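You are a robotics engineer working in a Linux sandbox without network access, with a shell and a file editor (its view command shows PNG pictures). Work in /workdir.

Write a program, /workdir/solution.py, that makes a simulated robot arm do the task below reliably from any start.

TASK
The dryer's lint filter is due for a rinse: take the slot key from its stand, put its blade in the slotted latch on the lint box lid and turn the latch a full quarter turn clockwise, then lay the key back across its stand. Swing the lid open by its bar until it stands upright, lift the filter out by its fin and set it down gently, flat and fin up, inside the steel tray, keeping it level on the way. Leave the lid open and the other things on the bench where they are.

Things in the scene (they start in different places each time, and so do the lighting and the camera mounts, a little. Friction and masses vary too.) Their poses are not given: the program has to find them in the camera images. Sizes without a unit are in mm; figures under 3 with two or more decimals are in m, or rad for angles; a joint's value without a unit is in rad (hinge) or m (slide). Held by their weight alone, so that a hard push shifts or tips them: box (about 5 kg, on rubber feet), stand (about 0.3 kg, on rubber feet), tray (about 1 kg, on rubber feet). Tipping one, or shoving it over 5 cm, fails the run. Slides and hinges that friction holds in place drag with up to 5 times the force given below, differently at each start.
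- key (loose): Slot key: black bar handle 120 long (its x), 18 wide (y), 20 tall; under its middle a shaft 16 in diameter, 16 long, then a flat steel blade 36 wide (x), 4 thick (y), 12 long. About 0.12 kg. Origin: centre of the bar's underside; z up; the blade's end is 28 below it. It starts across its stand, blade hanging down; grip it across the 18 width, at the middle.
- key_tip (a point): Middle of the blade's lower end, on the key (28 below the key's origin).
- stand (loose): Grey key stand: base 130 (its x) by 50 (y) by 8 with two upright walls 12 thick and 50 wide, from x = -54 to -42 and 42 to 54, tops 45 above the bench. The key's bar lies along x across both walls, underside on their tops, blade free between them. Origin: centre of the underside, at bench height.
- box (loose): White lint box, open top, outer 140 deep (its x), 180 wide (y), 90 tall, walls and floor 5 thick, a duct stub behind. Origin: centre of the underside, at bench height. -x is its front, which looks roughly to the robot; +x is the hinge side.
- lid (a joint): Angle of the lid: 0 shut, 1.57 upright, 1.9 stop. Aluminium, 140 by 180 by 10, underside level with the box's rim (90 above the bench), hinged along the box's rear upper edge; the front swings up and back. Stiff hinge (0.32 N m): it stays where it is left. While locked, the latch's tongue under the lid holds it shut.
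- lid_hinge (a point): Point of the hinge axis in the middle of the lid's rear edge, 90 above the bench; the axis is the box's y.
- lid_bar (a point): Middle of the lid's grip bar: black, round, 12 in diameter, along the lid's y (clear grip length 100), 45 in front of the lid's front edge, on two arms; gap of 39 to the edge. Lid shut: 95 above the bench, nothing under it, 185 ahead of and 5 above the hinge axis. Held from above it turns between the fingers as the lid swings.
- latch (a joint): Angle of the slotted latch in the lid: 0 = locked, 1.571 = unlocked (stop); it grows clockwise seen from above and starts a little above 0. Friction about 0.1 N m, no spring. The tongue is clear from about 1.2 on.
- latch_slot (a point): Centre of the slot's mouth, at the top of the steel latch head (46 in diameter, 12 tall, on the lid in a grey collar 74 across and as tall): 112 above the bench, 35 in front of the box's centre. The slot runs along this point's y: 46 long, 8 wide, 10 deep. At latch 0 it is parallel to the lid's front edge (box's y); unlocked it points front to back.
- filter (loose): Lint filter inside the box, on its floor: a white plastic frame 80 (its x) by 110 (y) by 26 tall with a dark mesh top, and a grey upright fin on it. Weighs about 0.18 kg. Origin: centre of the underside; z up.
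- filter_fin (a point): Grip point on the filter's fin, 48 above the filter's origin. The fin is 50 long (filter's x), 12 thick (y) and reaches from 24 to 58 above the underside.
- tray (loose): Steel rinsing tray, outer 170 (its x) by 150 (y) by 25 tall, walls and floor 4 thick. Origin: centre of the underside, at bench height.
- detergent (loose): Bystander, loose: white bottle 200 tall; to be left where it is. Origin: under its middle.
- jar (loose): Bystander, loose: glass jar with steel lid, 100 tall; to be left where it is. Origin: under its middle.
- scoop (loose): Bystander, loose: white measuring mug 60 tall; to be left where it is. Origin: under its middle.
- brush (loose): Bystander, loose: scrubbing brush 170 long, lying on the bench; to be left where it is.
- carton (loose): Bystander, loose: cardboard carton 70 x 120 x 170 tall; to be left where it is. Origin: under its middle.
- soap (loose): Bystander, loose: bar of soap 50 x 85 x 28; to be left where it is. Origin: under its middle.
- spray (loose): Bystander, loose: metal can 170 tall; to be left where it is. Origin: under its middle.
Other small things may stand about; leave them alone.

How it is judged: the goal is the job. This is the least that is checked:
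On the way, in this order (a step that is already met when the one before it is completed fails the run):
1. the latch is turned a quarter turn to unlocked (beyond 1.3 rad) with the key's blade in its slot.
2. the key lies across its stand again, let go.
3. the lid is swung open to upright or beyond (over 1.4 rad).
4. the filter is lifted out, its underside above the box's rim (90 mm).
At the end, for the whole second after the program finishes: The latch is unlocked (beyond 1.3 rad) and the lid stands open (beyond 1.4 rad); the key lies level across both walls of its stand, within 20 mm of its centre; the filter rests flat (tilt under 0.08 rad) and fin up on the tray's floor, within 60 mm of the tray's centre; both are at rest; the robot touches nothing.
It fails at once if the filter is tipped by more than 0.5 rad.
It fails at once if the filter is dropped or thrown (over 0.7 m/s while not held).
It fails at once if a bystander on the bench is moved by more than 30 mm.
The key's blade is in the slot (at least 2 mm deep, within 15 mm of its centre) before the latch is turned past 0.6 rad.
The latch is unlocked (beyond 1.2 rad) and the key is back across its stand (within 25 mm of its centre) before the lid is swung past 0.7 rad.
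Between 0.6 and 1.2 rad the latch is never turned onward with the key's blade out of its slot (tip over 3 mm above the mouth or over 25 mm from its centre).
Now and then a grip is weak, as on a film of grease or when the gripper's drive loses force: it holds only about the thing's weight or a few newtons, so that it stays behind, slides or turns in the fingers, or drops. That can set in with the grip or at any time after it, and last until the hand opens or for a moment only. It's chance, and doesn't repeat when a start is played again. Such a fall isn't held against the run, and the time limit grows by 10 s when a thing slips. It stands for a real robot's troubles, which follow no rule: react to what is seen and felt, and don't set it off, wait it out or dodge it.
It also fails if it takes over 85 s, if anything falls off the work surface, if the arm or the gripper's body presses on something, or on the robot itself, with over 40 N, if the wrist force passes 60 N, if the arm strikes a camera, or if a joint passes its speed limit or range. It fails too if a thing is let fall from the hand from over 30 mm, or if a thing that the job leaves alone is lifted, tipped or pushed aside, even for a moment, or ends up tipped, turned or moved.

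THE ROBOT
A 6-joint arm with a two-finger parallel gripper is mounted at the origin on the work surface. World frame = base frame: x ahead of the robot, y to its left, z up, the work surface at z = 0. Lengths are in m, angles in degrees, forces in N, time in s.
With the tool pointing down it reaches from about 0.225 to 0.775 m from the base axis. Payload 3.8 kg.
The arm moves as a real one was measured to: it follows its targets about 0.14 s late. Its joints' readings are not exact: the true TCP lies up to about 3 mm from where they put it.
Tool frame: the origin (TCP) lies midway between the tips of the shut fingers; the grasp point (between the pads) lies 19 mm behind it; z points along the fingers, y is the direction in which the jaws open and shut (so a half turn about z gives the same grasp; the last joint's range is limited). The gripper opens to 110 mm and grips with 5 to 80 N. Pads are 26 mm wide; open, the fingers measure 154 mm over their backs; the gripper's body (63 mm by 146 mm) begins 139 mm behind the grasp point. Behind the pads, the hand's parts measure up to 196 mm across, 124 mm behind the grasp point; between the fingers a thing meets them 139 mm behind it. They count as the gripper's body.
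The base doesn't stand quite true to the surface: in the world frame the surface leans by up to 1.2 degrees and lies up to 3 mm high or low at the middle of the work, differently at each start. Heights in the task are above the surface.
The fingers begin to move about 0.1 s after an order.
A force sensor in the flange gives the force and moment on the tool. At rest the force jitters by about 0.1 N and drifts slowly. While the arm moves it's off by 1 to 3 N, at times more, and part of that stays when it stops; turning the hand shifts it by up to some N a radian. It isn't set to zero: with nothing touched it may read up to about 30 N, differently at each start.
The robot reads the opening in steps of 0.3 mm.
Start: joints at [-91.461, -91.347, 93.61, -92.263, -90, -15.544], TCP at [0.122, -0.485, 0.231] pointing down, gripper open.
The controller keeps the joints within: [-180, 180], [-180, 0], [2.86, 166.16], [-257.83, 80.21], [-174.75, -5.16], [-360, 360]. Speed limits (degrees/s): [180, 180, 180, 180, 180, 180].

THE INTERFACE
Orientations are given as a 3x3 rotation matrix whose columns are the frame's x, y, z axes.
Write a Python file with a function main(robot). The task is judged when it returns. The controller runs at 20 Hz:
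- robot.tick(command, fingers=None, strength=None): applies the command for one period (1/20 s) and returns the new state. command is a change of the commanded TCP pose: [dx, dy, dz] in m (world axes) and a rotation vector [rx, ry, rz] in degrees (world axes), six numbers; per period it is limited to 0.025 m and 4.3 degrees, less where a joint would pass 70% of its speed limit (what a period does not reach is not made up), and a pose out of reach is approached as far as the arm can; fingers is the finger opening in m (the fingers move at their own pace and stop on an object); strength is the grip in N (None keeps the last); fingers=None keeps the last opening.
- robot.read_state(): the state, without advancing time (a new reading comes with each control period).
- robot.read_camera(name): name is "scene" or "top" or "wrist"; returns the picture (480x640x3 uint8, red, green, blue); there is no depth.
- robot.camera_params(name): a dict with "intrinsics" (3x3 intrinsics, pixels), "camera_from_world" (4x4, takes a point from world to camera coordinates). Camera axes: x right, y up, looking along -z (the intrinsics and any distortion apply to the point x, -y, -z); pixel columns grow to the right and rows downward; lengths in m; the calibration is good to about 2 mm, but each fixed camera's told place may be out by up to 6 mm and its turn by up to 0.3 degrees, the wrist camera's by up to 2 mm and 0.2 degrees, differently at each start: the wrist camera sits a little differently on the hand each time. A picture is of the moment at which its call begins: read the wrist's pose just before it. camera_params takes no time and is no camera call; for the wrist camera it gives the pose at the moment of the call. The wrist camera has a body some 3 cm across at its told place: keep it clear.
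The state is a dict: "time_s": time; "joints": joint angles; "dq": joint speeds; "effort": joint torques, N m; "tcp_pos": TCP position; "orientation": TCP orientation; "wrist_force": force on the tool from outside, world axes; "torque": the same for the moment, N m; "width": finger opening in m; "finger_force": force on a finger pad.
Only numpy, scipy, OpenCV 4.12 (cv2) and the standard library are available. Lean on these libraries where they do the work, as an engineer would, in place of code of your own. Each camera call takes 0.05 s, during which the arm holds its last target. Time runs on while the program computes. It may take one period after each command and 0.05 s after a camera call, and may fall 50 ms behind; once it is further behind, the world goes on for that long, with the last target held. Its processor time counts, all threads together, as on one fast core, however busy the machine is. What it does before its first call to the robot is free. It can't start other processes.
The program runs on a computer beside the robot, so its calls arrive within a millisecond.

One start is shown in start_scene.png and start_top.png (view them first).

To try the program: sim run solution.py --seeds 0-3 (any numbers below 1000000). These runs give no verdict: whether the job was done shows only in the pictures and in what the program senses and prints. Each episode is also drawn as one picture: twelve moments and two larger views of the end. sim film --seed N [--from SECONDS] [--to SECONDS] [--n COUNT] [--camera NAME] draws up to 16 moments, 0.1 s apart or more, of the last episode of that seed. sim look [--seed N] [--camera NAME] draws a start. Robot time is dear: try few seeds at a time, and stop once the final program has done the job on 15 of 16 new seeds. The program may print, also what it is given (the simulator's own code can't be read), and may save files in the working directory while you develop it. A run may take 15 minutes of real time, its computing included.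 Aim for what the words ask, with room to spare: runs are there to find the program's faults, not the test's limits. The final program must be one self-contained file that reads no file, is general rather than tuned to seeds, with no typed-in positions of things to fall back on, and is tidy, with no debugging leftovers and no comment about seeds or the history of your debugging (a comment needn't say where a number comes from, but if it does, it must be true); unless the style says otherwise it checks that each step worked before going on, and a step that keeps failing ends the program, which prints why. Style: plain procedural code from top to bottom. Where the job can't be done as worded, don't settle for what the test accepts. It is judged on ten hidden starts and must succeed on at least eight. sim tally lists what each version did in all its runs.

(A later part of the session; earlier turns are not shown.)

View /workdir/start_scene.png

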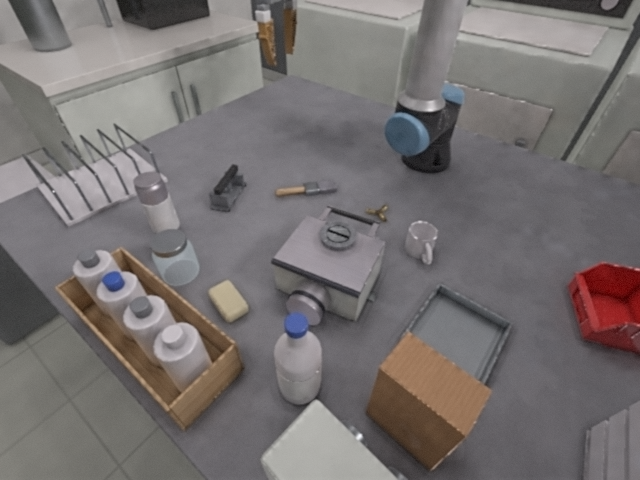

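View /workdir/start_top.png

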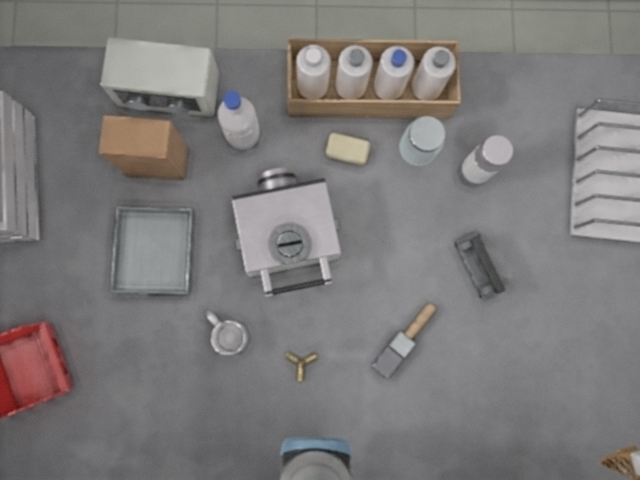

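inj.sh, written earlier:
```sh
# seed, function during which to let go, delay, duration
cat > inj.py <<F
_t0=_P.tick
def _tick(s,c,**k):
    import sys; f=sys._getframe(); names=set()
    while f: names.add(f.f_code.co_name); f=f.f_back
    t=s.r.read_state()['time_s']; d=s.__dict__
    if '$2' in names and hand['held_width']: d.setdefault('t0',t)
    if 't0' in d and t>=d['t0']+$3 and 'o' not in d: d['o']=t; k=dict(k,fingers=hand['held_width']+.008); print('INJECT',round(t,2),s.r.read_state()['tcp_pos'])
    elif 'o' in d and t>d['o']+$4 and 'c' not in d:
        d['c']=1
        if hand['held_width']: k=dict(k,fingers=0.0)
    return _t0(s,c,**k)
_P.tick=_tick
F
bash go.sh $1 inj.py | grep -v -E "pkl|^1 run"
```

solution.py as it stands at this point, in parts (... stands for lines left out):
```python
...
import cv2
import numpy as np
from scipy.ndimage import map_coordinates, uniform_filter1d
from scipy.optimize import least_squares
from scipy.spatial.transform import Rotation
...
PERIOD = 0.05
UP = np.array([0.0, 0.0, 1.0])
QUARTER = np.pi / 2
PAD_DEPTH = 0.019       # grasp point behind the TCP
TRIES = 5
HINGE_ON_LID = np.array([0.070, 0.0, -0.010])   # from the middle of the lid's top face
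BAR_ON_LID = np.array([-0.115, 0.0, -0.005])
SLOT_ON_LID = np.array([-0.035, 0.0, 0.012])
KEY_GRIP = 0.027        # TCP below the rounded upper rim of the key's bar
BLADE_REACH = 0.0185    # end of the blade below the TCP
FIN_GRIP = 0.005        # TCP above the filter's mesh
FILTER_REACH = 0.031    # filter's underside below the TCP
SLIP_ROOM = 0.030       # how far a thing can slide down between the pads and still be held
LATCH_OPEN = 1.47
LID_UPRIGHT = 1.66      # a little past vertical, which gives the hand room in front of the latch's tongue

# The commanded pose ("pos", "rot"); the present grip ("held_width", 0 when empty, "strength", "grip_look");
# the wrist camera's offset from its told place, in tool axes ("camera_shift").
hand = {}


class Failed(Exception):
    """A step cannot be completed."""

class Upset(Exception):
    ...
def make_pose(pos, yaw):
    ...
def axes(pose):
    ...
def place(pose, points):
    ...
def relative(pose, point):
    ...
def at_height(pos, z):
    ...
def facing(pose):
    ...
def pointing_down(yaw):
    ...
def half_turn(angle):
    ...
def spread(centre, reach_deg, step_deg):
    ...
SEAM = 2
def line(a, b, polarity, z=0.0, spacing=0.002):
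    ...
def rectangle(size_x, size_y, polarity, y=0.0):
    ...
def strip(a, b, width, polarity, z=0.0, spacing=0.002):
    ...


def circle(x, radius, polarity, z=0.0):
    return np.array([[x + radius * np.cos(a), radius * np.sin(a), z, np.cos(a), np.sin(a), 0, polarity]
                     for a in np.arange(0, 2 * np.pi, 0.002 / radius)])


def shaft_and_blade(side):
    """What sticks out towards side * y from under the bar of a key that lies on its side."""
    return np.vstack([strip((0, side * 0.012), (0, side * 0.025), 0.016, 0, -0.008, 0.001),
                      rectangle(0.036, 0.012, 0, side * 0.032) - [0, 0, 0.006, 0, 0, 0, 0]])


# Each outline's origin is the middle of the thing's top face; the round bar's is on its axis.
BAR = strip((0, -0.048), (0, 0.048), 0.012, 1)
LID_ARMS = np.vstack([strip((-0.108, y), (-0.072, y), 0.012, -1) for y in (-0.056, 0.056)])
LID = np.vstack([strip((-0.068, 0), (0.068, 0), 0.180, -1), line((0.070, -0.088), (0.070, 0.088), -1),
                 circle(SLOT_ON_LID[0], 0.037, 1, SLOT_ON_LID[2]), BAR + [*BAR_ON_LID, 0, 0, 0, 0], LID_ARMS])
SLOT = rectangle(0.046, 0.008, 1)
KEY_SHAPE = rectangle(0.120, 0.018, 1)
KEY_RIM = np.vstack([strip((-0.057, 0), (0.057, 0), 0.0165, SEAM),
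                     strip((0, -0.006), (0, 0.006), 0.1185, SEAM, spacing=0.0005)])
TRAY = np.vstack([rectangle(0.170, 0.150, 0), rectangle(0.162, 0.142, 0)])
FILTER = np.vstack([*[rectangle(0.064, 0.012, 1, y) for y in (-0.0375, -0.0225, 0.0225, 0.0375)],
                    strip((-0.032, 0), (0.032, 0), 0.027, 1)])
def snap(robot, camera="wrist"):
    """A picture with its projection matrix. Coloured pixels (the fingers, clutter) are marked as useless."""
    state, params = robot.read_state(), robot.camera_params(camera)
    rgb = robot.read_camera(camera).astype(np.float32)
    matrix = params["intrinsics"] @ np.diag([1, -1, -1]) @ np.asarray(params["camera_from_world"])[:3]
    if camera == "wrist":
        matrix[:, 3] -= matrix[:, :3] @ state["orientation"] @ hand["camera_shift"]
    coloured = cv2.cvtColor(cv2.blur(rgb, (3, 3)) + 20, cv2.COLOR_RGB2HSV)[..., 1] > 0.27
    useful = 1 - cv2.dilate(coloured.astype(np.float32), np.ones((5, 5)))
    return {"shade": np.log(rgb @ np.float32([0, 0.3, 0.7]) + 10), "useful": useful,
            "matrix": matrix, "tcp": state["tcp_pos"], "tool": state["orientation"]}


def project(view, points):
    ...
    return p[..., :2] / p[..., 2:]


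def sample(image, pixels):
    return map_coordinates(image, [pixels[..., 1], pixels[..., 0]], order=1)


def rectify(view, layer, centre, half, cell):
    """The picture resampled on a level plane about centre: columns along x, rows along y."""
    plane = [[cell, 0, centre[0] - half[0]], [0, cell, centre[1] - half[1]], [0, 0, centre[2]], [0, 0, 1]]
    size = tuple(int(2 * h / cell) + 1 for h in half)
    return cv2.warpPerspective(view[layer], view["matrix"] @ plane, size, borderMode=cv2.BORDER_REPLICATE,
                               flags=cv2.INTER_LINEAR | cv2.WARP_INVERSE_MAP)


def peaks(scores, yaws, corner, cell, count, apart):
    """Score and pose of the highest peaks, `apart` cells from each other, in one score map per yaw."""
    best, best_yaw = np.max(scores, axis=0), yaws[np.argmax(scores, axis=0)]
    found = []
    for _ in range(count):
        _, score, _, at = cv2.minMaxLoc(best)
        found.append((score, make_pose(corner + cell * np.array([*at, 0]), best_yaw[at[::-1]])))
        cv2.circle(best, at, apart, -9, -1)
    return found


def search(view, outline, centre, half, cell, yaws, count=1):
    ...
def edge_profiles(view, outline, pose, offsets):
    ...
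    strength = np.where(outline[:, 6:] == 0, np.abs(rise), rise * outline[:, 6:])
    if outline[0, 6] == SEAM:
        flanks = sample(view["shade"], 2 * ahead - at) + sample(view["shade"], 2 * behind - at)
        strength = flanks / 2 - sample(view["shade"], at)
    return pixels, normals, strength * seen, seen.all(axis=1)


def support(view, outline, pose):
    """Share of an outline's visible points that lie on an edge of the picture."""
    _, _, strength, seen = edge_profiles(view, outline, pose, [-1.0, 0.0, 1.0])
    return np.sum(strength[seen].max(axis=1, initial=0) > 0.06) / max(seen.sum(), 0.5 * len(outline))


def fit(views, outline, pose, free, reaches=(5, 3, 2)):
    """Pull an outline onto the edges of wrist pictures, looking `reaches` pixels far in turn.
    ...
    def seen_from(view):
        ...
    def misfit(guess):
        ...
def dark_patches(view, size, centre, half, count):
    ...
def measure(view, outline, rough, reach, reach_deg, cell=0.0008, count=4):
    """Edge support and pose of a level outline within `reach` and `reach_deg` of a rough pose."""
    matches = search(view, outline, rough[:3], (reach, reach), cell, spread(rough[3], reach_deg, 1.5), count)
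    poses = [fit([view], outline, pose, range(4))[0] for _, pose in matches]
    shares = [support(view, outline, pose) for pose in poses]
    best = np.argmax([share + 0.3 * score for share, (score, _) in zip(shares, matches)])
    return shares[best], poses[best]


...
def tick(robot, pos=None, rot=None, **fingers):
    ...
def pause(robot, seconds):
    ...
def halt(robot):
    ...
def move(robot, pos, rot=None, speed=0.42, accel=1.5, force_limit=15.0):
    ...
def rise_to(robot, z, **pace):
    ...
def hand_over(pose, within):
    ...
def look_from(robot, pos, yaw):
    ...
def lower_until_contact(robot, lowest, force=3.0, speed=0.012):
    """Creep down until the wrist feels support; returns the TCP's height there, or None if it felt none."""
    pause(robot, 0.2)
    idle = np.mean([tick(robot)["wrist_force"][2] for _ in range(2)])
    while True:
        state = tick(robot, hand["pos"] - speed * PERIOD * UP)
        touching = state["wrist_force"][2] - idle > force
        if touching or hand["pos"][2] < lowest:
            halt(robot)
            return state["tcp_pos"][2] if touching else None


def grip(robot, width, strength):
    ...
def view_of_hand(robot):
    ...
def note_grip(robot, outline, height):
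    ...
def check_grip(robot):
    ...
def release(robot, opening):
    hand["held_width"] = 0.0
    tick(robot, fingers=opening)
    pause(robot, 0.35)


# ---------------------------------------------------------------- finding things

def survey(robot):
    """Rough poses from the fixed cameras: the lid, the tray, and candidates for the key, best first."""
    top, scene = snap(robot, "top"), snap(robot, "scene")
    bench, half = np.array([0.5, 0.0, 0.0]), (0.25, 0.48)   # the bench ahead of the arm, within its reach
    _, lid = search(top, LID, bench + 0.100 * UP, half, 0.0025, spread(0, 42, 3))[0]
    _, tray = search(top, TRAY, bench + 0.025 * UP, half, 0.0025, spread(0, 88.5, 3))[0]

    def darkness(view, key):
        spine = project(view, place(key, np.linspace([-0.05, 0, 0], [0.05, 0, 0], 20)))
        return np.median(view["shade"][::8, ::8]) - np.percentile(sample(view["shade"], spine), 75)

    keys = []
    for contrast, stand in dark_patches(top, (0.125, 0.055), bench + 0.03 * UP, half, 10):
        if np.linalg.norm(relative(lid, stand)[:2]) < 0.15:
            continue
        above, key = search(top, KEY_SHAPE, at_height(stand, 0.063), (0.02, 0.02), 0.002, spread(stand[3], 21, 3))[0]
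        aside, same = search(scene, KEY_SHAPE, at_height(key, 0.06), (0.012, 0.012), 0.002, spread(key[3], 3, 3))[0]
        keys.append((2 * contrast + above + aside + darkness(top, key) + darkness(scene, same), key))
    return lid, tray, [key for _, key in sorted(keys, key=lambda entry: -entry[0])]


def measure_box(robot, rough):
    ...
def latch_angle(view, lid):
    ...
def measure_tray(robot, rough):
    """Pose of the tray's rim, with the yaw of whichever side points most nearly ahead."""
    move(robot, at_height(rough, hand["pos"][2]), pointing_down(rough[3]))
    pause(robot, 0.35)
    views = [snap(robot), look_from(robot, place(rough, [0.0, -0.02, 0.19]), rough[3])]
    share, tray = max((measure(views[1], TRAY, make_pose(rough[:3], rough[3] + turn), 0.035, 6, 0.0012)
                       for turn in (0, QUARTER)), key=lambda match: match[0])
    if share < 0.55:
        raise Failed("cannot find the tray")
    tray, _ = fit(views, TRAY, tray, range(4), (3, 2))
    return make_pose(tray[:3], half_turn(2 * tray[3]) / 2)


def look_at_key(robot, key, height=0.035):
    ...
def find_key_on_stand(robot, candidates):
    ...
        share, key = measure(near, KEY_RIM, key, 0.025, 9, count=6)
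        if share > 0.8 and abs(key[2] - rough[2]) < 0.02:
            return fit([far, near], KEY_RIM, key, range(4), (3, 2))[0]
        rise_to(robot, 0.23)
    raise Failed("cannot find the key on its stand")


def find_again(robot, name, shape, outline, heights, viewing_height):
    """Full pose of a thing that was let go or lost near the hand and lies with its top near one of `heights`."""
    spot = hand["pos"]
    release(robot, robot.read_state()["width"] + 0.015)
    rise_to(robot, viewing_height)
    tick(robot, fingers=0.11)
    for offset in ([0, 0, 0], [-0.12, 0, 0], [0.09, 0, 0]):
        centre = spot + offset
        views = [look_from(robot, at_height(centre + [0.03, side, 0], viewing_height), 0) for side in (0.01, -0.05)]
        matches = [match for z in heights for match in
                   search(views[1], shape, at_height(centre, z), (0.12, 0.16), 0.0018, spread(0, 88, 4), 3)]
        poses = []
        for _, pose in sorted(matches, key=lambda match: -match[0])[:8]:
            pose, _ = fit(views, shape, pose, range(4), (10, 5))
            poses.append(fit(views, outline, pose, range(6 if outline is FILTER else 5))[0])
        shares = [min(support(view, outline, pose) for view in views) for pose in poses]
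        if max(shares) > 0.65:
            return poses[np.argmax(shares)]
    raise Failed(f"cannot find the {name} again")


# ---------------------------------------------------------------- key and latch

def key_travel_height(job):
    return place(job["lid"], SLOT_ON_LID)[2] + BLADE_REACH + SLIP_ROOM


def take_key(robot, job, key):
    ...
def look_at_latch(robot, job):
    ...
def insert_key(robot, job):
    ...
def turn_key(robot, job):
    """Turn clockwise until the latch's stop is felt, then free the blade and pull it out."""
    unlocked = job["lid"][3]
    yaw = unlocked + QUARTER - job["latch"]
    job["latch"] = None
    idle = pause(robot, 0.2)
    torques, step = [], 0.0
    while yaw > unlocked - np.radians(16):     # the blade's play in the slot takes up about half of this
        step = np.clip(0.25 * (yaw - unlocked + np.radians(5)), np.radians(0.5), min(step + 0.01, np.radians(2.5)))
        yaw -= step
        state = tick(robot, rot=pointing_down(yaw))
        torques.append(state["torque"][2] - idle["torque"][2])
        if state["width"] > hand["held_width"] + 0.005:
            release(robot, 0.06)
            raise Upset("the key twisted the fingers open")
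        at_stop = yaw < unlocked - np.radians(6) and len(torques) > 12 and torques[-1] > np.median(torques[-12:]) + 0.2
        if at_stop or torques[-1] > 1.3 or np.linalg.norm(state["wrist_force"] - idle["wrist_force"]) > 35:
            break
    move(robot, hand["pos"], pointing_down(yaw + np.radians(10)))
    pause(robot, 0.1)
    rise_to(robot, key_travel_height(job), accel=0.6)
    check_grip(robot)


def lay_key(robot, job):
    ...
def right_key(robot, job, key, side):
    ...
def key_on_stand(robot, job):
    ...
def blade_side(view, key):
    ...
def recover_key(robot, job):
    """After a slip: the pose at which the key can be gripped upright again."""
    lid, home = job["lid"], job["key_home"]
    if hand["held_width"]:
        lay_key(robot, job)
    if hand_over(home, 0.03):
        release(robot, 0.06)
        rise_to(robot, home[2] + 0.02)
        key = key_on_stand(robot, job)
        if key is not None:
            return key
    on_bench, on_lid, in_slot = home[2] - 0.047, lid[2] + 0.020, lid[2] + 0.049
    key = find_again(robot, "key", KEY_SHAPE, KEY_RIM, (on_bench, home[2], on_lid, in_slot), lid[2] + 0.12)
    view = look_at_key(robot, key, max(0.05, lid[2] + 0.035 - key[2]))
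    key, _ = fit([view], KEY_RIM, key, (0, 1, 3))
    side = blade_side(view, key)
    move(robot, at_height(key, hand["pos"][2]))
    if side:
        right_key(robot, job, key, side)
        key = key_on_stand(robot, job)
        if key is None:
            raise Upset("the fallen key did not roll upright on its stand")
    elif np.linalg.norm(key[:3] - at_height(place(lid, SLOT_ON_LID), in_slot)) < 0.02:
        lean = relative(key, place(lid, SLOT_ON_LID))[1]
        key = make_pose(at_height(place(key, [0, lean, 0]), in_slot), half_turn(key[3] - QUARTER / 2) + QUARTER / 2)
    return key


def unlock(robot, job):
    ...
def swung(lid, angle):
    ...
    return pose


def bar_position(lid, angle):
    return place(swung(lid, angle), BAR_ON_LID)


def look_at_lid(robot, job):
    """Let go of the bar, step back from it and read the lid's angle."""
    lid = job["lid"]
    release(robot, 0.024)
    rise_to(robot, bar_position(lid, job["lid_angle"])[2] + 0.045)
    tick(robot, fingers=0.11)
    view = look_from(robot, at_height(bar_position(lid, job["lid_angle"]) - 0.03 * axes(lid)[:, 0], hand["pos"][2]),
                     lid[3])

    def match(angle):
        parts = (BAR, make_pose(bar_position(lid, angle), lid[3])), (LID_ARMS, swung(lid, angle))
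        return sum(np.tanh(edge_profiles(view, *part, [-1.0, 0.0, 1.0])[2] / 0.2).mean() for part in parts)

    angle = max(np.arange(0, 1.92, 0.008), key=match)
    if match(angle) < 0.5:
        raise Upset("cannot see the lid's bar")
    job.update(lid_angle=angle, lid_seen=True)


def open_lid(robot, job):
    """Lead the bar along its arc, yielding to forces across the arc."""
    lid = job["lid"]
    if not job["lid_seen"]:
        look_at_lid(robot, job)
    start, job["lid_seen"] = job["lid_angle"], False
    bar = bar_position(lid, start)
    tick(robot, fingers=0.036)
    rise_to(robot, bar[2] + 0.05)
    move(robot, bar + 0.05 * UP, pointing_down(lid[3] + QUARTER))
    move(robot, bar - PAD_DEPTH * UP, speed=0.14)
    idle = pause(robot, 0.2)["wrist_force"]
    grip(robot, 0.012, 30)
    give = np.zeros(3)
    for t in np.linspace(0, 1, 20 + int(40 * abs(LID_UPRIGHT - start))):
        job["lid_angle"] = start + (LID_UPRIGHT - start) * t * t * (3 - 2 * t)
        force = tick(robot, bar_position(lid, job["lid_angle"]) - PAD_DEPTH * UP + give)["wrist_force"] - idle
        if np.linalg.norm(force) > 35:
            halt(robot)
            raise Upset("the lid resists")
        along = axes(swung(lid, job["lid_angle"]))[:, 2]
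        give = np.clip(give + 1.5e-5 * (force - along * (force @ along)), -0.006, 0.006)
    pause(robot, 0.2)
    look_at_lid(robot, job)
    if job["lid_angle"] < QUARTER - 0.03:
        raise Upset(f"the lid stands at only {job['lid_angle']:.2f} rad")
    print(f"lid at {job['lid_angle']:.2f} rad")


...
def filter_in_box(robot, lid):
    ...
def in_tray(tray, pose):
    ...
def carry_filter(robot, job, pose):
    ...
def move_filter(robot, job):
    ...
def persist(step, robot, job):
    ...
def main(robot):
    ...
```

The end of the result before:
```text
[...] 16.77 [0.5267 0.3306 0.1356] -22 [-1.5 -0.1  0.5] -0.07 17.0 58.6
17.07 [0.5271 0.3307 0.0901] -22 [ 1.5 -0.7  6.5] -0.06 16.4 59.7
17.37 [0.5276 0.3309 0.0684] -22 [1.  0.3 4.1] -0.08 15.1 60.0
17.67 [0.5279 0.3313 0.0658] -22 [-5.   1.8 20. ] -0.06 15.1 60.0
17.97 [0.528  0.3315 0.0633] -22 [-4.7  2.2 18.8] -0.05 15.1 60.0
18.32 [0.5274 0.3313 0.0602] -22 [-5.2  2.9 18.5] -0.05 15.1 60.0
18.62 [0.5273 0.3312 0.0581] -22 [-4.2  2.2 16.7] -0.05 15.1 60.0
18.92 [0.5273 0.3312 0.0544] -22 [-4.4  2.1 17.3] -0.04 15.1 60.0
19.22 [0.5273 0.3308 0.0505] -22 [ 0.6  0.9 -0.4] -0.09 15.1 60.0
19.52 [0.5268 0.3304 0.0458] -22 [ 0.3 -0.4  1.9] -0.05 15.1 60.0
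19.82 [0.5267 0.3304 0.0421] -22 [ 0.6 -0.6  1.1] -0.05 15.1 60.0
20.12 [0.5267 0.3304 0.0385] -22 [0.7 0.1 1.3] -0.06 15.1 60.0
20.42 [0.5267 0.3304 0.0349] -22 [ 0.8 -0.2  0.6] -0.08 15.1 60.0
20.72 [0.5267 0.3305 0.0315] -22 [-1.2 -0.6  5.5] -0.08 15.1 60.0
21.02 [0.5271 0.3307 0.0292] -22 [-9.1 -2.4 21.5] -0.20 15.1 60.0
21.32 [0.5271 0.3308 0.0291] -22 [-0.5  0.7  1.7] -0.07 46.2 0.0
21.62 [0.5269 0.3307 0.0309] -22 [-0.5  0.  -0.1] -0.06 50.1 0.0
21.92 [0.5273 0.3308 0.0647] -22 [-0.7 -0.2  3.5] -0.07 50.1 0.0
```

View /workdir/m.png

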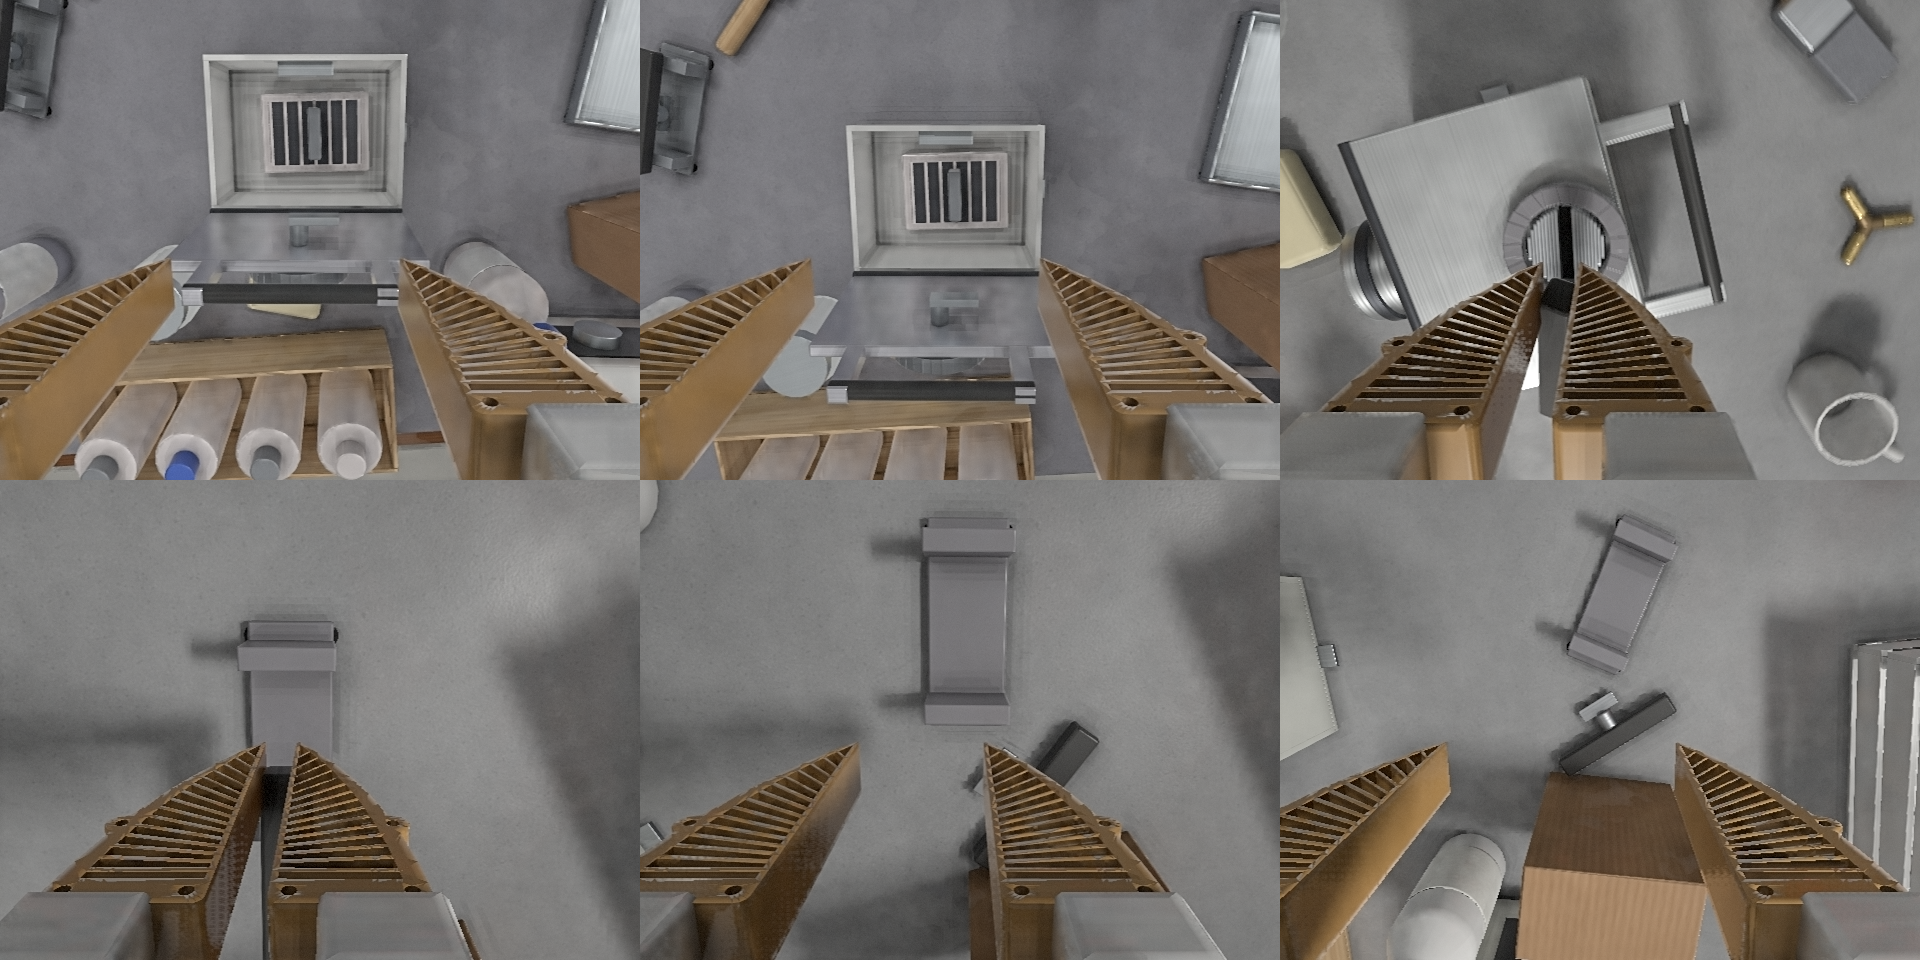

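```bash
cd /workdir; cat > t4.py <<'E'
import solution as S, pickle,re,glob,time
from solution import *
np.set_printoptions(precision=3,suppress=True,linewidth=160)
class R:
    def __init__(s,sh): s.sh=sh
    def read_state(s): return s.sh[3]
    def camera_params(s,c): return s.sh[2]
    def read_camera(s,c): return s.sh[1]
def load(n):
    SH,L=pickle.load(open(f'd/e{n}.pkl','rb')); t=open(f'd/e{n}.txt').read()
    lid=np.array(eval(re.search(r'measure_box \(\((\[.*?\])',t)[1])); hand['camera_shift']=np.zeros(3)
    lid,hand['camera_shift']=fit([snap(R(s)) for s in SH[2:4]],LID,lid,(6,7),(8,4,2)); return SH,lid
def match(view,lid,angle):
    bar=make_pose(bar_position(lid, angle), lid[3])
    e=[np.tanh(edge_profiles(view,edge,bar,np.arange(-2.,3))[2].mean(axis=0).max()/0.2) for edge in EDG]
    return e
EDG=[line((.006,-.048),(.006,.048),1),line((-.006,.048),(-.006,-.048),1),line((.005,.05),(-.005,.05),1,spacing=.001),line((-.005,-.05),(.005,-.05),1,spacing=.001)]
if __name__=='__main__':
  for n in [*range(2,12),*range(20,26),27]:
    SH,lid=load(n)
    for s in [s for s in SH if 'look_at_lid' in s[0]][:2]:
        v=snap(R(s)); A=np.arange(0,1.92,.008); E=np.array([match(v,lid,a) for a in A]); m=E[:,:2].min(1)+E[:,2:].min(1)
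        G=np.array([[x,y,0] for x in (-.004,-.002,0,.002,.004) for y in np.linspace(-.045,.045,10)])
        dk=np.array([np.median(v['shade'])-np.median(sample(v['shade'],project(v,place(make_pose(bar_position(lid,a),lid[3]),G)))) for a in A]); m=m+np.clip(dk,0,.6)*(m>.1)
        i=m.argmax(); j=np.where(abs(A-A[i])>.04,m,-9).argmax(); print(n,A[i].round(2),m[i].round(2),E[i],dk[i].round(2),'| next',A[j].round(2),m[j].round(2))
  for n in (24,26,21):
    SH,lid=load(n); views=[snap(R(s)) for s in SH if 'find_again' in s[0]][:2]; c=views[1]['tcp']-[.03,-.05,0]
    ms=[m for z in (.012,.058,.12,.148) for m in search(views[1],KEY_SHAPE,at_height(c,z),(.12,.16),.0018,spread(0,88,4),3)]
    print(n,c)
    for sc,p in sorted(ms,key=lambda m:-m[0])[:8]:
        q,_=fit(views,KEY_SHAPE,p,range(4),(10,5)); r,_=fit(views,KEY_RIM,q,range(5)); print('  ',round(sc,2),p[:4],r[:5],np.array([support(v,KEY_RIM,r) for v in views]))
E
python3 t4.py
```

```text
2 1.58 1.76 [1.    0.995 0.992 0.162] 0.67 | next 1.54 1.22
2 1.65 1.61 [1.    0.991 0.995 0.019] 0.63 | next 1.59 0.7
3 1.58 1.7 [0.995 0.995 0.998 0.108] 0.72 | next 1.32 0.83
3 1.63 1.84 [0.999 0.996 0.969 0.241] 0.72 | next 1.32 0.84
4 1.64 1.63 [0.963 0.994 0.988 0.067] 0.68 | next 1.35 0.62
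5 1.66 1.36 [0.922 1.    0.951 0.023] 0.41 | next 1.26 0.92
6 1.66 1.75 [1.    0.997 0.984 0.154] 0.68 | next 0.9 1.34
7 1.64 1.72 [1.    0.999 0.961 0.122] 0.78 | next 1.6 0.68
8 1.62 1.69 [0.999 0.995 0.992 0.096] 0.74 | next 1.66 0.96
9 1.63 1.55 [0.993 0.998 0.989 0.069] 0.49 | next 1.3 0.73
10 1.66 1.86 [0.999 0.993 0.997 0.264] 0.88 | next 1.6 0.73
11 1.62 1.71 [0.999 0.996 0.996 0.112] 0.68 | next 1.58 0.86
20 1.65 1.62 [0.999 0.998 0.991 0.026] 0.59 | next 1.6 0.88
21 1.62 1.87 [1.    0.998 0.979 0.27 ] 0.96 | next 1.58 1.35
22 1.64 1.62 [1.    0.998 0.957 0.027] 0.63 | next 1.25 1.28
23 1.66 1.83 [1.    0.999 0.994 0.228] 0.92 | next 0.95 1.26
24 1.66 1.76 [1.    0.945 0.997 0.217] 0.76 | next 1.6 1.26
25 0.07 2.49 [0.986 1.    0.962 0.99 ] 0.54 | next 0.14 2.42
25 1.61 1.6 [0.995 1.    0.948 0.072] 0.53 | next 1.26 0.71
27 1.62 1.66 [0.999 0.995 0.99  0.067] 0.6 | next 0.93 0.76
27 1.62 1.59 [0.932 0.991 0.985 0.056] 0.67 | next 1.54 0.92
24 [ 0.528 -0.145  0.219]
   0.68 [ 0.452  0.013  0.012 -1.536] [ 0.443  0.062 -0.127 -1.57   0.051] [0.722 0.765]
   0.68 [0.453 0.001 0.058 1.536] [ 0.443  0.069 -0.128  1.57  -0.063] [0.722 0.778]
   0.68 [ 0.453  0.01   0.058 -1.536] [ 0.443  0.068 -0.122 -1.578  0.172] [0.753 0.772]
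   0.65 [0.45  0.006 0.012 1.536] [ 0.443  0.068 -0.122  1.564 -0.18 ] [0.753 0.772]
   0.64 [ 0.511 -0.174  0.058 -0.14 ] [ 0.519 -0.182  0.008 -0.036  0.005] [0.883 0.735]
   0.64 [ 0.518 -0.174  0.012 -0.07 ] [ 0.519 -0.182  0.006 -0.03  -0.04 ] [0.87  0.778]
   0.58 [ 0.468 -0.14   0.12  -1.536] [ 0.47  -0.138  0.111 -1.513 -0.066] [0.154 0.358]
   0.57 [ 0.558 -0.183  0.12  -0.209] [ 0.559 -0.181  0.118 -0.078  0.167] [0.302 0.315]
26 [0.57  0.291 0.217]
   0.69 [ 0.635  0.32   0.012 -0.977] [ 0.636  0.318  0.006 -0.953  0.134] [0.586 0.512]
   0.65 [ 0.632  0.327  0.012 -1.047] [ 0.635  0.321  0.006 -0.907  0.296] [0.543 0.531]
   0.64 [ 0.619  0.318  0.058 -0.977] [ 0.636  0.319  0.006 -0.956  0.124] [0.58  0.506]
   0.61 [ 0.619  0.302  0.12  -0.977] [ 0.624  0.304  0.106 -1.009 -0.015] [0.052 0.688]
   0.6 [ 0.507  0.304  0.012 -0.419] [ 0.507  0.304 -0.003 -0.397  0.017] [0.401 0.389]
   0.59 [ 0.624  0.309  0.058 -0.977] [ 0.636  0.318  0.007 -0.961  0.106] [0.556 0.5  ]
   0.59 [ 0.614  0.326  0.058 -0.977] [ 0.632  0.324  0.008 -0.947  0.159] [0.519 0.512]
   0.57 [ 0.614  0.309  0.12  -0.977] [ 0.613  0.31   0.123 -0.979  0.054] [0.154 0.521]
21 [0.564 0.017 0.219]
   0.83 [0.478 0.046 0.012 1.396] [ 0.479  0.045  0.004  1.382 -0.06 ] [0.519 0.438]
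   0.81 [0.476 0.037 0.012 1.396] [ 0.477  0.038 -0.005  1.382 -0.091] [0.451 0.463]
   0.76 [0.48  0.057 0.012 1.396] [ 0.48   0.057 -0.004  1.403  0.14 ] [0.327 0.494]
   0.72 [0.48  0.033 0.058 1.396] [ 0.477  0.038 -0.004  1.382 -0.093] [0.451 0.475]
   0.71 [0.481 0.041 0.058 1.396] [ 0.479  0.045  0.004  1.382 -0.059] [0.519 0.438]
   0.68 [0.562 0.014 0.12  0.489] [0.564 0.017 0.146 0.51  0.001] [1.    0.971]
   0.67 [0.478 0.024 0.058 1.396] [0.475 0.022 0.004 1.395 0.029] [0.457 0.525]
   0.63 [0.564 0.015 0.148 0.489] [0.564 0.017 0.146 0.51  0.   ] [1.    0.971]
```

```bash
cd /workdir; python3 - <<'E'
s=open('a_head.py').read()
s=s.replace('''LID_ARMS = np''','''BAR_ENDS = strip((-0.005, 0), (0.005, 0), 0.100, 1, spacing=0.001)
LID_ARMS = np''',1)
a=s.index("KEY_RIM = "); b=s.index("TRAY = ")
s=s[:a]+'''KEY_RIM = bar_rim(0.0165)
FALLEN_KEY_SHAPE = rectangle(0.122, 0.021, 1)     # upright or on its side, and seen a little askew
FALLEN_KEY_RIM = bar_rim(0.0177)
'''+s[b:]
s=s.replace('''def shaft_and_blade''','''def bar_rim(width):
    """The dark line along the rounded edges of the key's bar; the short ends are sampled densely to count more."""
    return np.vstack([strip((-0.057, 0), (0.057, 0), width, SEAM),
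                      strip((0, -0.006), (0, 0.006), 0.1185, SEAM, spacing=0.0005)])


def shaft_and_blade''')
s=s.replace('''def support(view, outline, pose):
    """Share of an outline's visible points that lie on an edge of the picture."""
    _, _, strength, seen = edge_profiles(view, outline, pose, [-1.0, 0.0, 1.0])''','''def support(view, outline, pose, slack=1):
    """Share of an outline's visible points that lie within `slack` pixels of an edge in the picture."""
    _, _, strength, seen = edge_profiles(view, outline, pose, np.arange(-slack, slack + 1.0))''')
s=s.replace('''def rectify(''','''def darkness(view, a, b):
    """How much darker than the picture as a whole most of the line from world point a to b is."""
    along = sample(view["shade"], project(view, np.linspace(a, b, 20)))
    return np.median(view["shade"][::8, ::8]) - np.percentile(along, 75)


def rectify(''')
open('a_head.py','w').write(s)

s=open('c_task.py').read()
a=s.index("\n    def darkness"); b=s.index("    keys = []"); s=s[:a]+s[b:]
s=s.replace("darkness(top, key) + darkness(scene, same)","key_darkness(top, key) + key_darkness(scene, same)")
s=s.replace('''def survey(''','''def key_darkness(view, key):
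    return darkness(view, place(key, [-0.05, 0, 0]), place(key, [0.05, 0, 0]))


def survey(''')
a=s.index("def find_again"); b=s.index("# ---------------------------------------------------------------- key and latch")
s=s[:a]+'''def stereo_matches(views, outline, centre, heights):
    """Poses near centre, at about one of `heights`, at which a level outline may lie in both views."""
    matches = [match for z in heights for match in
               search(views[1], outline, at_height(centre, z), (0.12, 0.16), 0.0018, spread(0, 88, 4), 3)]
    poses = [fit(views, outline, pose, range(4), (10, 5, 3))[0] for _, pose in matches]
    return [pose for pose in poses if min(heights) - 0.02 < pose[2] < max(heights) + 0.02]


def spot_key(views, centre, job):
    """Quality and pose of what may be the key, ignoring the lid's black bar and hinge."""
    lid, home = job["lid"], job["key_home"]
    for view in views:
        for part, half_length in ((BAR_ON_LID, 0.062), (HINGE_ON_LID + 0.010 * UP, 0.09)):
            ends = project(view, place(lid, part + [[0, -half_length, 0], [0, half_length, 0]]))
            cv2.line(view["useful"], *ends.astype(int).tolist(), 0, 24)
    heights = home[2] - 0.047, home[2], lid[2] + 0.020, lid[2] + KEY_IN_SLOT     # bench, stand, lid, slot
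    return [(min(support(view, FALLEN_KEY_SHAPE, key, 2) + 0.3 * min(key_darkness(view, key) - 0.4, 0)
                 for view in views), key) for key in stereo_matches(views, FALLEN_KEY_SHAPE, centre, heights)]


def spot_filter(views, centre, job):
    """Quality and pose, tilt included, of what may be the filter."""
    lid, tray = job["lid"], job["tray"]
    heights = tray[2] + 0.003, tray[2] + 0.018, lid[2] - 0.04, lid[2] + 0.016
    poses = [fit(views, FILTER, pose, range(6))[0] for pose in stereo_matches(views, FILTER, centre, heights)]
    return [(min(support(view, FILTER, pose) for view in views), pose) for pose in poses]


def find_again(robot, job, name, spot, viewing_height):
    """Pose of a thing that was let go or lost near the hand; `spot` proposes poses from a pair of views."""
    lost_at = hand["pos"]
    release(robot, robot.read_state()["width"] + 0.015)
    rise_to(robot, viewing_height)
    tick(robot, fingers=0.11)
    for offset in ([0, 0, 0], [-0.12, 0, 0], [0.09, 0, 0]):
        centre = lost_at + offset
        views = [look_from(robot, at_height(centre + [0.03, side, 0], viewing_height), 0) for side in (0.01, -0.05)]
        quality, pose = max(spot(views, centre, job), key=lambda match: match[0], default=(0, None))
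        if quality > 0.7:
            return pose
    raise Failed(f"cannot find the {name} again")


'''+s[b:]
a=s.index("    on_bench, on_lid, in_slot"); b=s.index("    side = blade_side(view, key)")
s=s[:a]+'''    key = find_again(robot, job, "key", spot_key, lid[2] + 0.12)
    view = look_at_key(robot, key, max(0.05, lid[2] + 0.035 - key[2]))
    _, key = measure(view, FALLEN_KEY_RIM, key, 0.008, 4.5)
    propped, _ = fit([view], FALLEN_KEY_RIM, key, range(5))
    if abs(propped[4]) > 0.25:
        key = propped
    in_slot = lid[2] + KEY_IN_SLOT
'''+s[b:]
a=s.index("def look_at_lid"); b=s.index("def open_lid")
s=s[:a]+'''def lid_match(view, lid, angle):
    """How well the picture shows, at this angle of the lid, a dark bar with both its edges between bright arms."""
    def contrast(outline, pose, slack):
        strength = edge_profiles(view, outline, pose, np.arange(-slack, slack + 1.0))[2]
        return np.tanh(strength / 0.2).mean(axis=0)

    bar = make_pose(bar_position(lid, angle), lid[3])
    edges = min(contrast(edge, bar, 2).max() for edge in np.split(BAR, 2))
    if edges < 0.2:
        return 0.0
    ends = np.mean([contrast(end, bar, 3).max() for end in np.split(BAR_ENDS, 2)])
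    dark = np.median([darkness(view, *place(bar, [[x, -0.045, 0], [x, 0.045, 0]])) for x in (-0.004, 0, 0.004)])
    return edges + ends + min(dark, 0.6) + contrast(LID, swung(lid, angle), 1).mean()


def look_at_lid(robot, job, least=0.0):
    """Let go of the bar, step back from it and read the lid's angle, which is at most where the hand led it."""
    lid, led = job["lid"], job["lid_angle"]
    bar = bar_position(lid, led)
    release(robot, 0.024)
    rise_to(robot, bar[2] + 0.045)
    tick(robot, fingers=0.11)
    view = look_from(robot, at_height(bar - 0.03 * axes(lid)[:, 0], hand["pos"][2]), lid[3])
    angle = max(np.arange(least, led + 0.12, 0.008), key=lambda a: lid_match(view, lid, a))
    if lid_match(view, lid, angle) < 1.0:
        raise Upset("cannot see the lid's bar")
    job.update(lid_angle=angle, lid_seen=True)


'''+s[b:]
s=s.replace('''    pause(robot, 0.2)
    look_at_lid(robot, job)
''','''    pause(robot, 0.2)
    look_at_lid(robot, job, LID_UPRIGHT - 0.2)
''')
s=s.replace('''def open_lid(robot, job):
    """Lead the bar along its arc, yielding to forces across the arc."""
    lid = job["lid"]
    if not job["lid_seen"]:
        look_at_lid(robot, job)
''','''def swing_lid(robot, job):
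    """Grip the bar and lead it along its arc, yielding to forces across the arc."""
    lid = job["lid"]
''').replace('''    look_at_lid(robot, job, LID_UPRIGHT - 0.2)
    if job["lid_angle"] < QUARTER - 0.03:
''','''

def open_lid(robot, job):
    if not job["lid_seen"]:
        look_at_lid(robot, job)
    if job["lid_angle"] < LID_OPEN:
        swing_lid(robot, job)
        look_at_lid(robot, job, LID_UPRIGHT - 0.2)
    if job["lid_angle"] < LID_OPEN:
''')
open('c_task.py','w').write(s)
s=open('a_head.py').read()
s=s.replace("LATCH_OPEN = 1.47\n","KEY_IN_SLOT = 0.049     # the bar's upper rim above the lid when the key stands in the slot\nLATCH_OPEN = 1.50       # least measured angles that count as a full quarter turn\nLID_OPEN = 1.54\n")
open('a_head.py','w').write(s)
s=open('t4.py').read()
s=s[:s.index("def match")]+'''
for n in [*range(2,12),*range(20,26),27]:
    SH,lid=load(n)
    for s in [s for s in SH if 'look_at_lid' in s[0]][:2]:
        v=snap(R(s)); A=np.arange(0,1.92,.008); t=time.process_time(); m=np.array([lid_match(v,lid,a) for a in A])
        i=m.argmax(); j=np.where(abs(A-A[i])>.05,m,-9).argmax(); print(n,A[i].round(2),m[i].round(2),'| next',A[j].round(2),m[j].round(2),round(time.process_time()-t,2))
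for n in (24,26,21):
    SH,lid=load(n); V=[snap(R(s)) for s in SH if 'find_again' in s[0]]
    for i in range(0,len(V),2):
      views=V[i:i+2]; c=views[1]['tcp']-[.03,-.05,0]; print(n,c)
      for q,p in sorted(spot_key(views,c,dict(lid=lid,key_home=[0,0,.058])),key=lambda m:-m[0])[::2]: print('   ',round(q,2),p[:4])
    for s in SH:
      if 'look_at_key' in s[0] and 15<s[3]['time_s']<25 and n!=26:
        p=max(spot_key(views,c,dict(lid=lid,key_home=[0,0,.058])),key=lambda m:m[0])[1]; v=snap(R(s)); sh,k=measure(v,FALLEN_KEY_RIM,p,.008,4.5); print(sh,k,fit([v],FALLEN_KEY_RIM,k,range(5))[0],blade_side(v,k))
'''
open('t4.py','w').write(s)
E
cat a_head.py b_mot.py c_task.py > solution.py; python3 t4.py
```

```text
2 1.58 2.01 | next 0.87 0.61 0.1
2 1.65 2.09 | next 1.59 0.61 0.1
3 1.58 1.96 | next 1.32 0.72 0.09
3 1.64 2.05 | next 1.32 0.71 0.09
4 1.65 2.21 | next 0.88 0.63 0.09
5 1.66 1.8 | next 1.26 0.75 0.11
6 1.66 2.15 | next 0.9 1.18 0.11
7 1.65 2.08 | next 0.87 0.66 0.1
8 1.62 2.09 | next 0.95 0.78 0.09
9 1.63 2.05 | next 1.3 0.76 0.1
10 1.66 2.18 | next 1.59 0.49 0.1
11 1.62 2.05 | next 1.32 0.5 0.1
20 1.65 1.97 | next 0.92 0.56 0.1
21 1.63 2.0 | next 1.58 1.01 0.1
22 1.65 2.1 | next 1.25 1.33 0.1
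23 1.66 2.15 | next 0.91 1.04 0.11
24 1.65 2.16 | next 1.59 0.61 0.11
25 0.1 2.51 | next 0.05 2.39 0.12
25 1.62 1.93 | next 1.27 0.75 0.1
27 1.62 2.02 | next 0.94 0.85 0.1
27 1.62 1.79 | next 1.54 0.59 0.1
24 [ 0.528 -0.145  0.219]
    0.97 [ 0.519 -0.18   0.01  -0.026]
    0.95 [ 0.519 -0.18   0.01  -0.026]
    0.92 [ 0.516 -0.179  0.018 -0.02 ]
    0.49 [ 0.524 -0.179  0.091 -0.057]
    0.43 [ 0.499 -0.177  0.087 -0.033]
    0.26 [ 0.517 -0.179  0.127 -0.036]
0.9259259259259259 [ 0.519 -0.18   0.009 -0.034  0.     0.   ] [ 0.519 -0.18   0.011 -0.035  0.075  0.   ] -1
26 [0.57  0.291 0.217]
    0.98 [ 0.648  0.331  0.008 -0.996]
    0.64 [ 0.638  0.32  -0.001 -0.98 ]
    0.62 [ 0.634  0.321  0.006 -0.987]
    0.47 [ 0.627  0.319  0.074 -0.996]
    0.41 [ 0.632  0.312  0.074 -1.   ]
    0.2 [ 0.613  0.29   0.148 -0.998]
26 [0.45  0.291 0.217]
    0.44 [ 0.511  0.318  0.002 -0.408]
    0.42 [ 0.506  0.305 -0.004 -0.402]
    0.41 [ 0.512  0.302 -0.005 -0.409]
    0.2 [ 0.494  0.449  0.154 -1.526]
    0.16 [ 0.499  0.444  0.142 -1.523]
    0.03 [0.34  0.424 0.131 0.382]
26 [0.66  0.291 0.217]
    0.97 [ 0.648  0.333 -0.001 -1.002]
    0.97 [ 0.648  0.333 -0.001 -1.002]
    0.56 [ 0.635  0.319 -0.002 -0.999]
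    0.53 [ 0.647  0.31   0.083 -0.937]
    0.31 [ 0.647  0.305  0.102 -0.903]
    0.21 [ 0.634  0.304  0.144 -0.968]
21 [0.564 0.017 0.219]
    0.82 [0.565 0.016 0.133 0.511]
    0.79 [0.57  0.017 0.127 0.493]
    0.73 [0.553 0.008 0.131 0.503]
    0.63 [0.581 0.025 0.029 0.501]
    0.57 [0.598 0.034 0.023 0.505]
    0.48 [0.605 0.038 0.023 0.499]
0.8703703703703703 [0.57  0.02  0.123 0.508 0.    0.   ] [ 0.57   0.02   0.12   0.509 -0.072  0.   ] 0
```

```bash
cd /workdir; python3 - <<'E'
s=open('c_task.py').read()
a=s.index("def stereo_matches"); b=s.index("def spot_key")
s=s[:a]+'''def stereo_matches(views, outlines, centre, heights):
    """For each of some similar outlines: poses near centre, at about one of `heights`, that suit both views."""
    starts = [pose for z in heights for _, pose in
              search(views[1], outlines[0], at_height(centre, z), (0.12, 0.16), 0.0018, spread(0, 88, 4), 3)]
    fitted = [[fit(views, outline, pose, range(4), (10, 5, 3))[0] for pose in starts] for outline in outlines]
    return [[pose for pose in poses if min(heights) - 0.02 < pose[2] < max(heights) + 0.02] for poses in fitted]


'''+s[b:]
a=s.index("    return [(min(support(view, FALLEN_KEY_SHAPE"); b=s.index("def spot_filter")
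s=s[:a]+'''    upright, fallen = stereo_matches(views, (KEY_SHAPE, FALLEN_KEY_SHAPE), centre, heights)
    options = [(KEY_RIM, fit(views, KEY_RIM, key, range(4))[0], 1) for key in upright]
    options += [(FALLEN_KEY_SHAPE, key, 2) for key in fallen]
    return [(min(support(view, outline, key, slack) + 0.3 * min(key_darkness(view, key) - 0.4, 0) for view in views),
             key) for outline, key, slack in options]


'''+s[b:]
s=s.replace("stereo_matches(views, FILTER, centre, heights)]","stereo_matches(views, [FILTER], centre, heights)[0]]")
s=s.replace('''    _, key = measure(view, FALLEN_KEY_RIM, key, 0.008, 4.5)
''','''    _, key = best(measure(view, rim, key, 0.008, 4.5) for rim in (KEY_RIM, FALLEN_KEY_RIM))
''')
s=s.replace('''max(spot(views, centre, job), key=lambda match: match[0], default=(0, None))''','best(spot(views, centre, job))')
s=s.replace('''max((measure(views[1], TRAY, make_pose(rough[:3], rough[3] + turn), 0.035, 6, 0.0012)
                       for turn in (0, QUARTER)), key=lambda match: match[0])''','''best(measure(views[1], TRAY, make_pose(rough[:3], rough[3] + turn), 0.035, 6, 0.0012)
                       for turn in (0, QUARTER))''')
open('c_task.py','w').write(s)
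s=open('a_head.py').read()
s=s.replace('''def peaks(''','''def best(matches):
    """The best of some (score, pose) pairs."""
    return max(matches, key=lambda match: match[0], default=(0.0, None))


def peaks(''').replace("best, best_yaw = np.max(scores","top, top_yaw = np.max(scores").replace("cv2.minMaxLoc(best)","cv2.minMaxLoc(top)").replace("best_yaw[at","top_yaw[at").replace("cv2.circle(best,","cv2.circle(top,")
s=s.replace("    best = np.argmax([share","    chosen = np.argmax([share").replace("shares[best], poses[best]","shares[chosen], poses[chosen]")
open('a_head.py','w').write(s)
E
cat a_head.py b_mot.py c_task.py > solution.py; python3 t4.py | tail -n +22 | grep -A2 -E "^(2[0-9] |[01]\.)"; bash inj.sh 27 carry_filter 3.1 0.8; bash inj.sh 26 insert_key 1.5 0.8;  sed -n 8,20p d/e26.txt; tail -12 d/e27.txt
```

```text
24 [ 0.528 -0.145  0.219]
    0.97 [ 0.519 -0.18   0.01  -0.024]
    0.92 [ 0.516 -0.179  0.019 -0.022]
--
0.9259259259259259 [ 0.519 -0.18   0.009 -0.034  0.     0.   ] [ 0.519 -0.18   0.011 -0.035  0.075  0.   ] -1
26 [0.57  0.291 0.217]
    0.64 [ 0.638  0.32  -0.001 -0.981]
    0.63 [ 0.637  0.32  -0.001 -0.98 ]
--
26 [0.45  0.291 0.217]
    0.49 [0.333 0.436 0.095 0.319]
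    0.43 [ 0.51   0.32   0.006 -0.398]
--
26 [0.66  0.291 0.217]
    0.78 [ 0.649  0.309  0.089 -0.999]
    0.56 [ 0.635  0.319  0.001 -0.999]
--
21 [0.564 0.017 0.219]
    0.97 [0.564 0.017 0.146 0.51 ]
    0.82 [0.565 0.016 0.133 0.511]
--
0.8395061728395061 [0.563 0.017 0.147 0.5   0.    0.   ] [ 0.562  0.016  0.145  0.51  -0.083  0.   ] 0
seed 27: ran (55.71 s, 1.91 s of it while the program computed)
  peaks (forces smoothed over 0.04 s; joint_speed as a share of its limit): {'wrist_N': 17.25, 'joint_speed': 0.43}
    unlock, at 10.9 s: the fingers do not build up their force
    latch at 1.57 rad, key back on its stand
    lid at 1.63 rad
    INJECT 53.31 [0.5799 0.1559 0.1509]
    move_filter, at 54.4 s: it slipped out of the fingers
    Traceback (most recent call last):
      File "/workdir/dev.py", line 942, in main
        try: _main(p)
             ~~~~~^^^
      File "/workdir/dev.py", line 909, in main
        persist(move_filter, robot, job)
        ~~~~~~~^^^^^^^^^^^^^^^^^^^^^^^^^
      File "/workdir/dev.py", line 890, in persist
        return step(robot, job)
      File "/workdir/dev.py", line 871, in move_filter
        pose = find_again(robot, "filter", FILTER, FILTER, heights, lid[2] + 0.21)
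      File "/workdir/dev.py", line 929, in g
        r=f(*a,**k); _TR.append('%.1f %s %s'%(_p.read_state()['time_s'],n,str(r).replace('np.float64','').replace('array',''))); return r
    TypeError: find_again() takes 5 positional arguments but 6 were given
seed 27 drawn, picture: /workdir/pics/film_42_27.png
seed 26: ran (36.33 s, 6.47 s of it while the program computed)
  peaks (forces smoothed over 0.04 s; joint_speed as a share of its limit): {'wrist_N': 20.14, 'joint_speed': 0.59}
    INJECT 13.84 [0.5424 0.0558 0.1576]
    unlock, at 14.4 s: it shifted in the fingers
    unlock, at 17.3 s: the hand met an obstacle
    feeling for the stand: it shifted in the fingers
    stopped: cannot find the key again
seed 26 drawn, picture: /workdir/pics/film_43_26.png
14.4 inhand [-0.002   0.0064  0.0666] 0.40
17.7 inhand [-0.0052  0.      0.2592] 0.67
20.5 lower_until_contact 0.031290216090213666
22.7 measure ((0.43209876543209874), ([ 0.5165,  0.3198,  0.0514, -0.4071,  0.    ,  0.    ]))
27.4 inhand [-0.0003  0.0009  0.0308] 0.98
28.9 lower_until_contact 0.030625178418446416
30.7 measure ((1.0), ([ 0.4858, -0.3098,  0.0579, -0.3283,  0.    ,  0.    ]))
30.7 blade_side 0
45.3 measure ((0.9740932642487047), ([ 0.5369,  0.3471,  0.0305, -0.2228,  0.    ,  0.    ]))
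45.4 measure ((0.7222222222222222), ([0.5334, 0.3595, 0.0387, 1.3495, 0.    , 0.    ]))
45.4 measure_tray [ 0.5372  0.3472  0.0304 -0.2229  0.      0.    ]
48.0 measure ((1.0), ([ 0.5915, -0.0136,  0.0337, -0.0528,  0.    ,  0.    ]))
48.0 filter_in_box [ 0.5922 -0.0136  0.031  -0.0539  0.      0.    ]
in_tray [ 0.1334 -0.3397  0.0006] [-0.0539  0.      0.    ]
50.2 inhand [-0.0006  0.0031 -0.0171] 0.95
52.1 inhand [-0.0002 -0.      0.0093] 0.98
```

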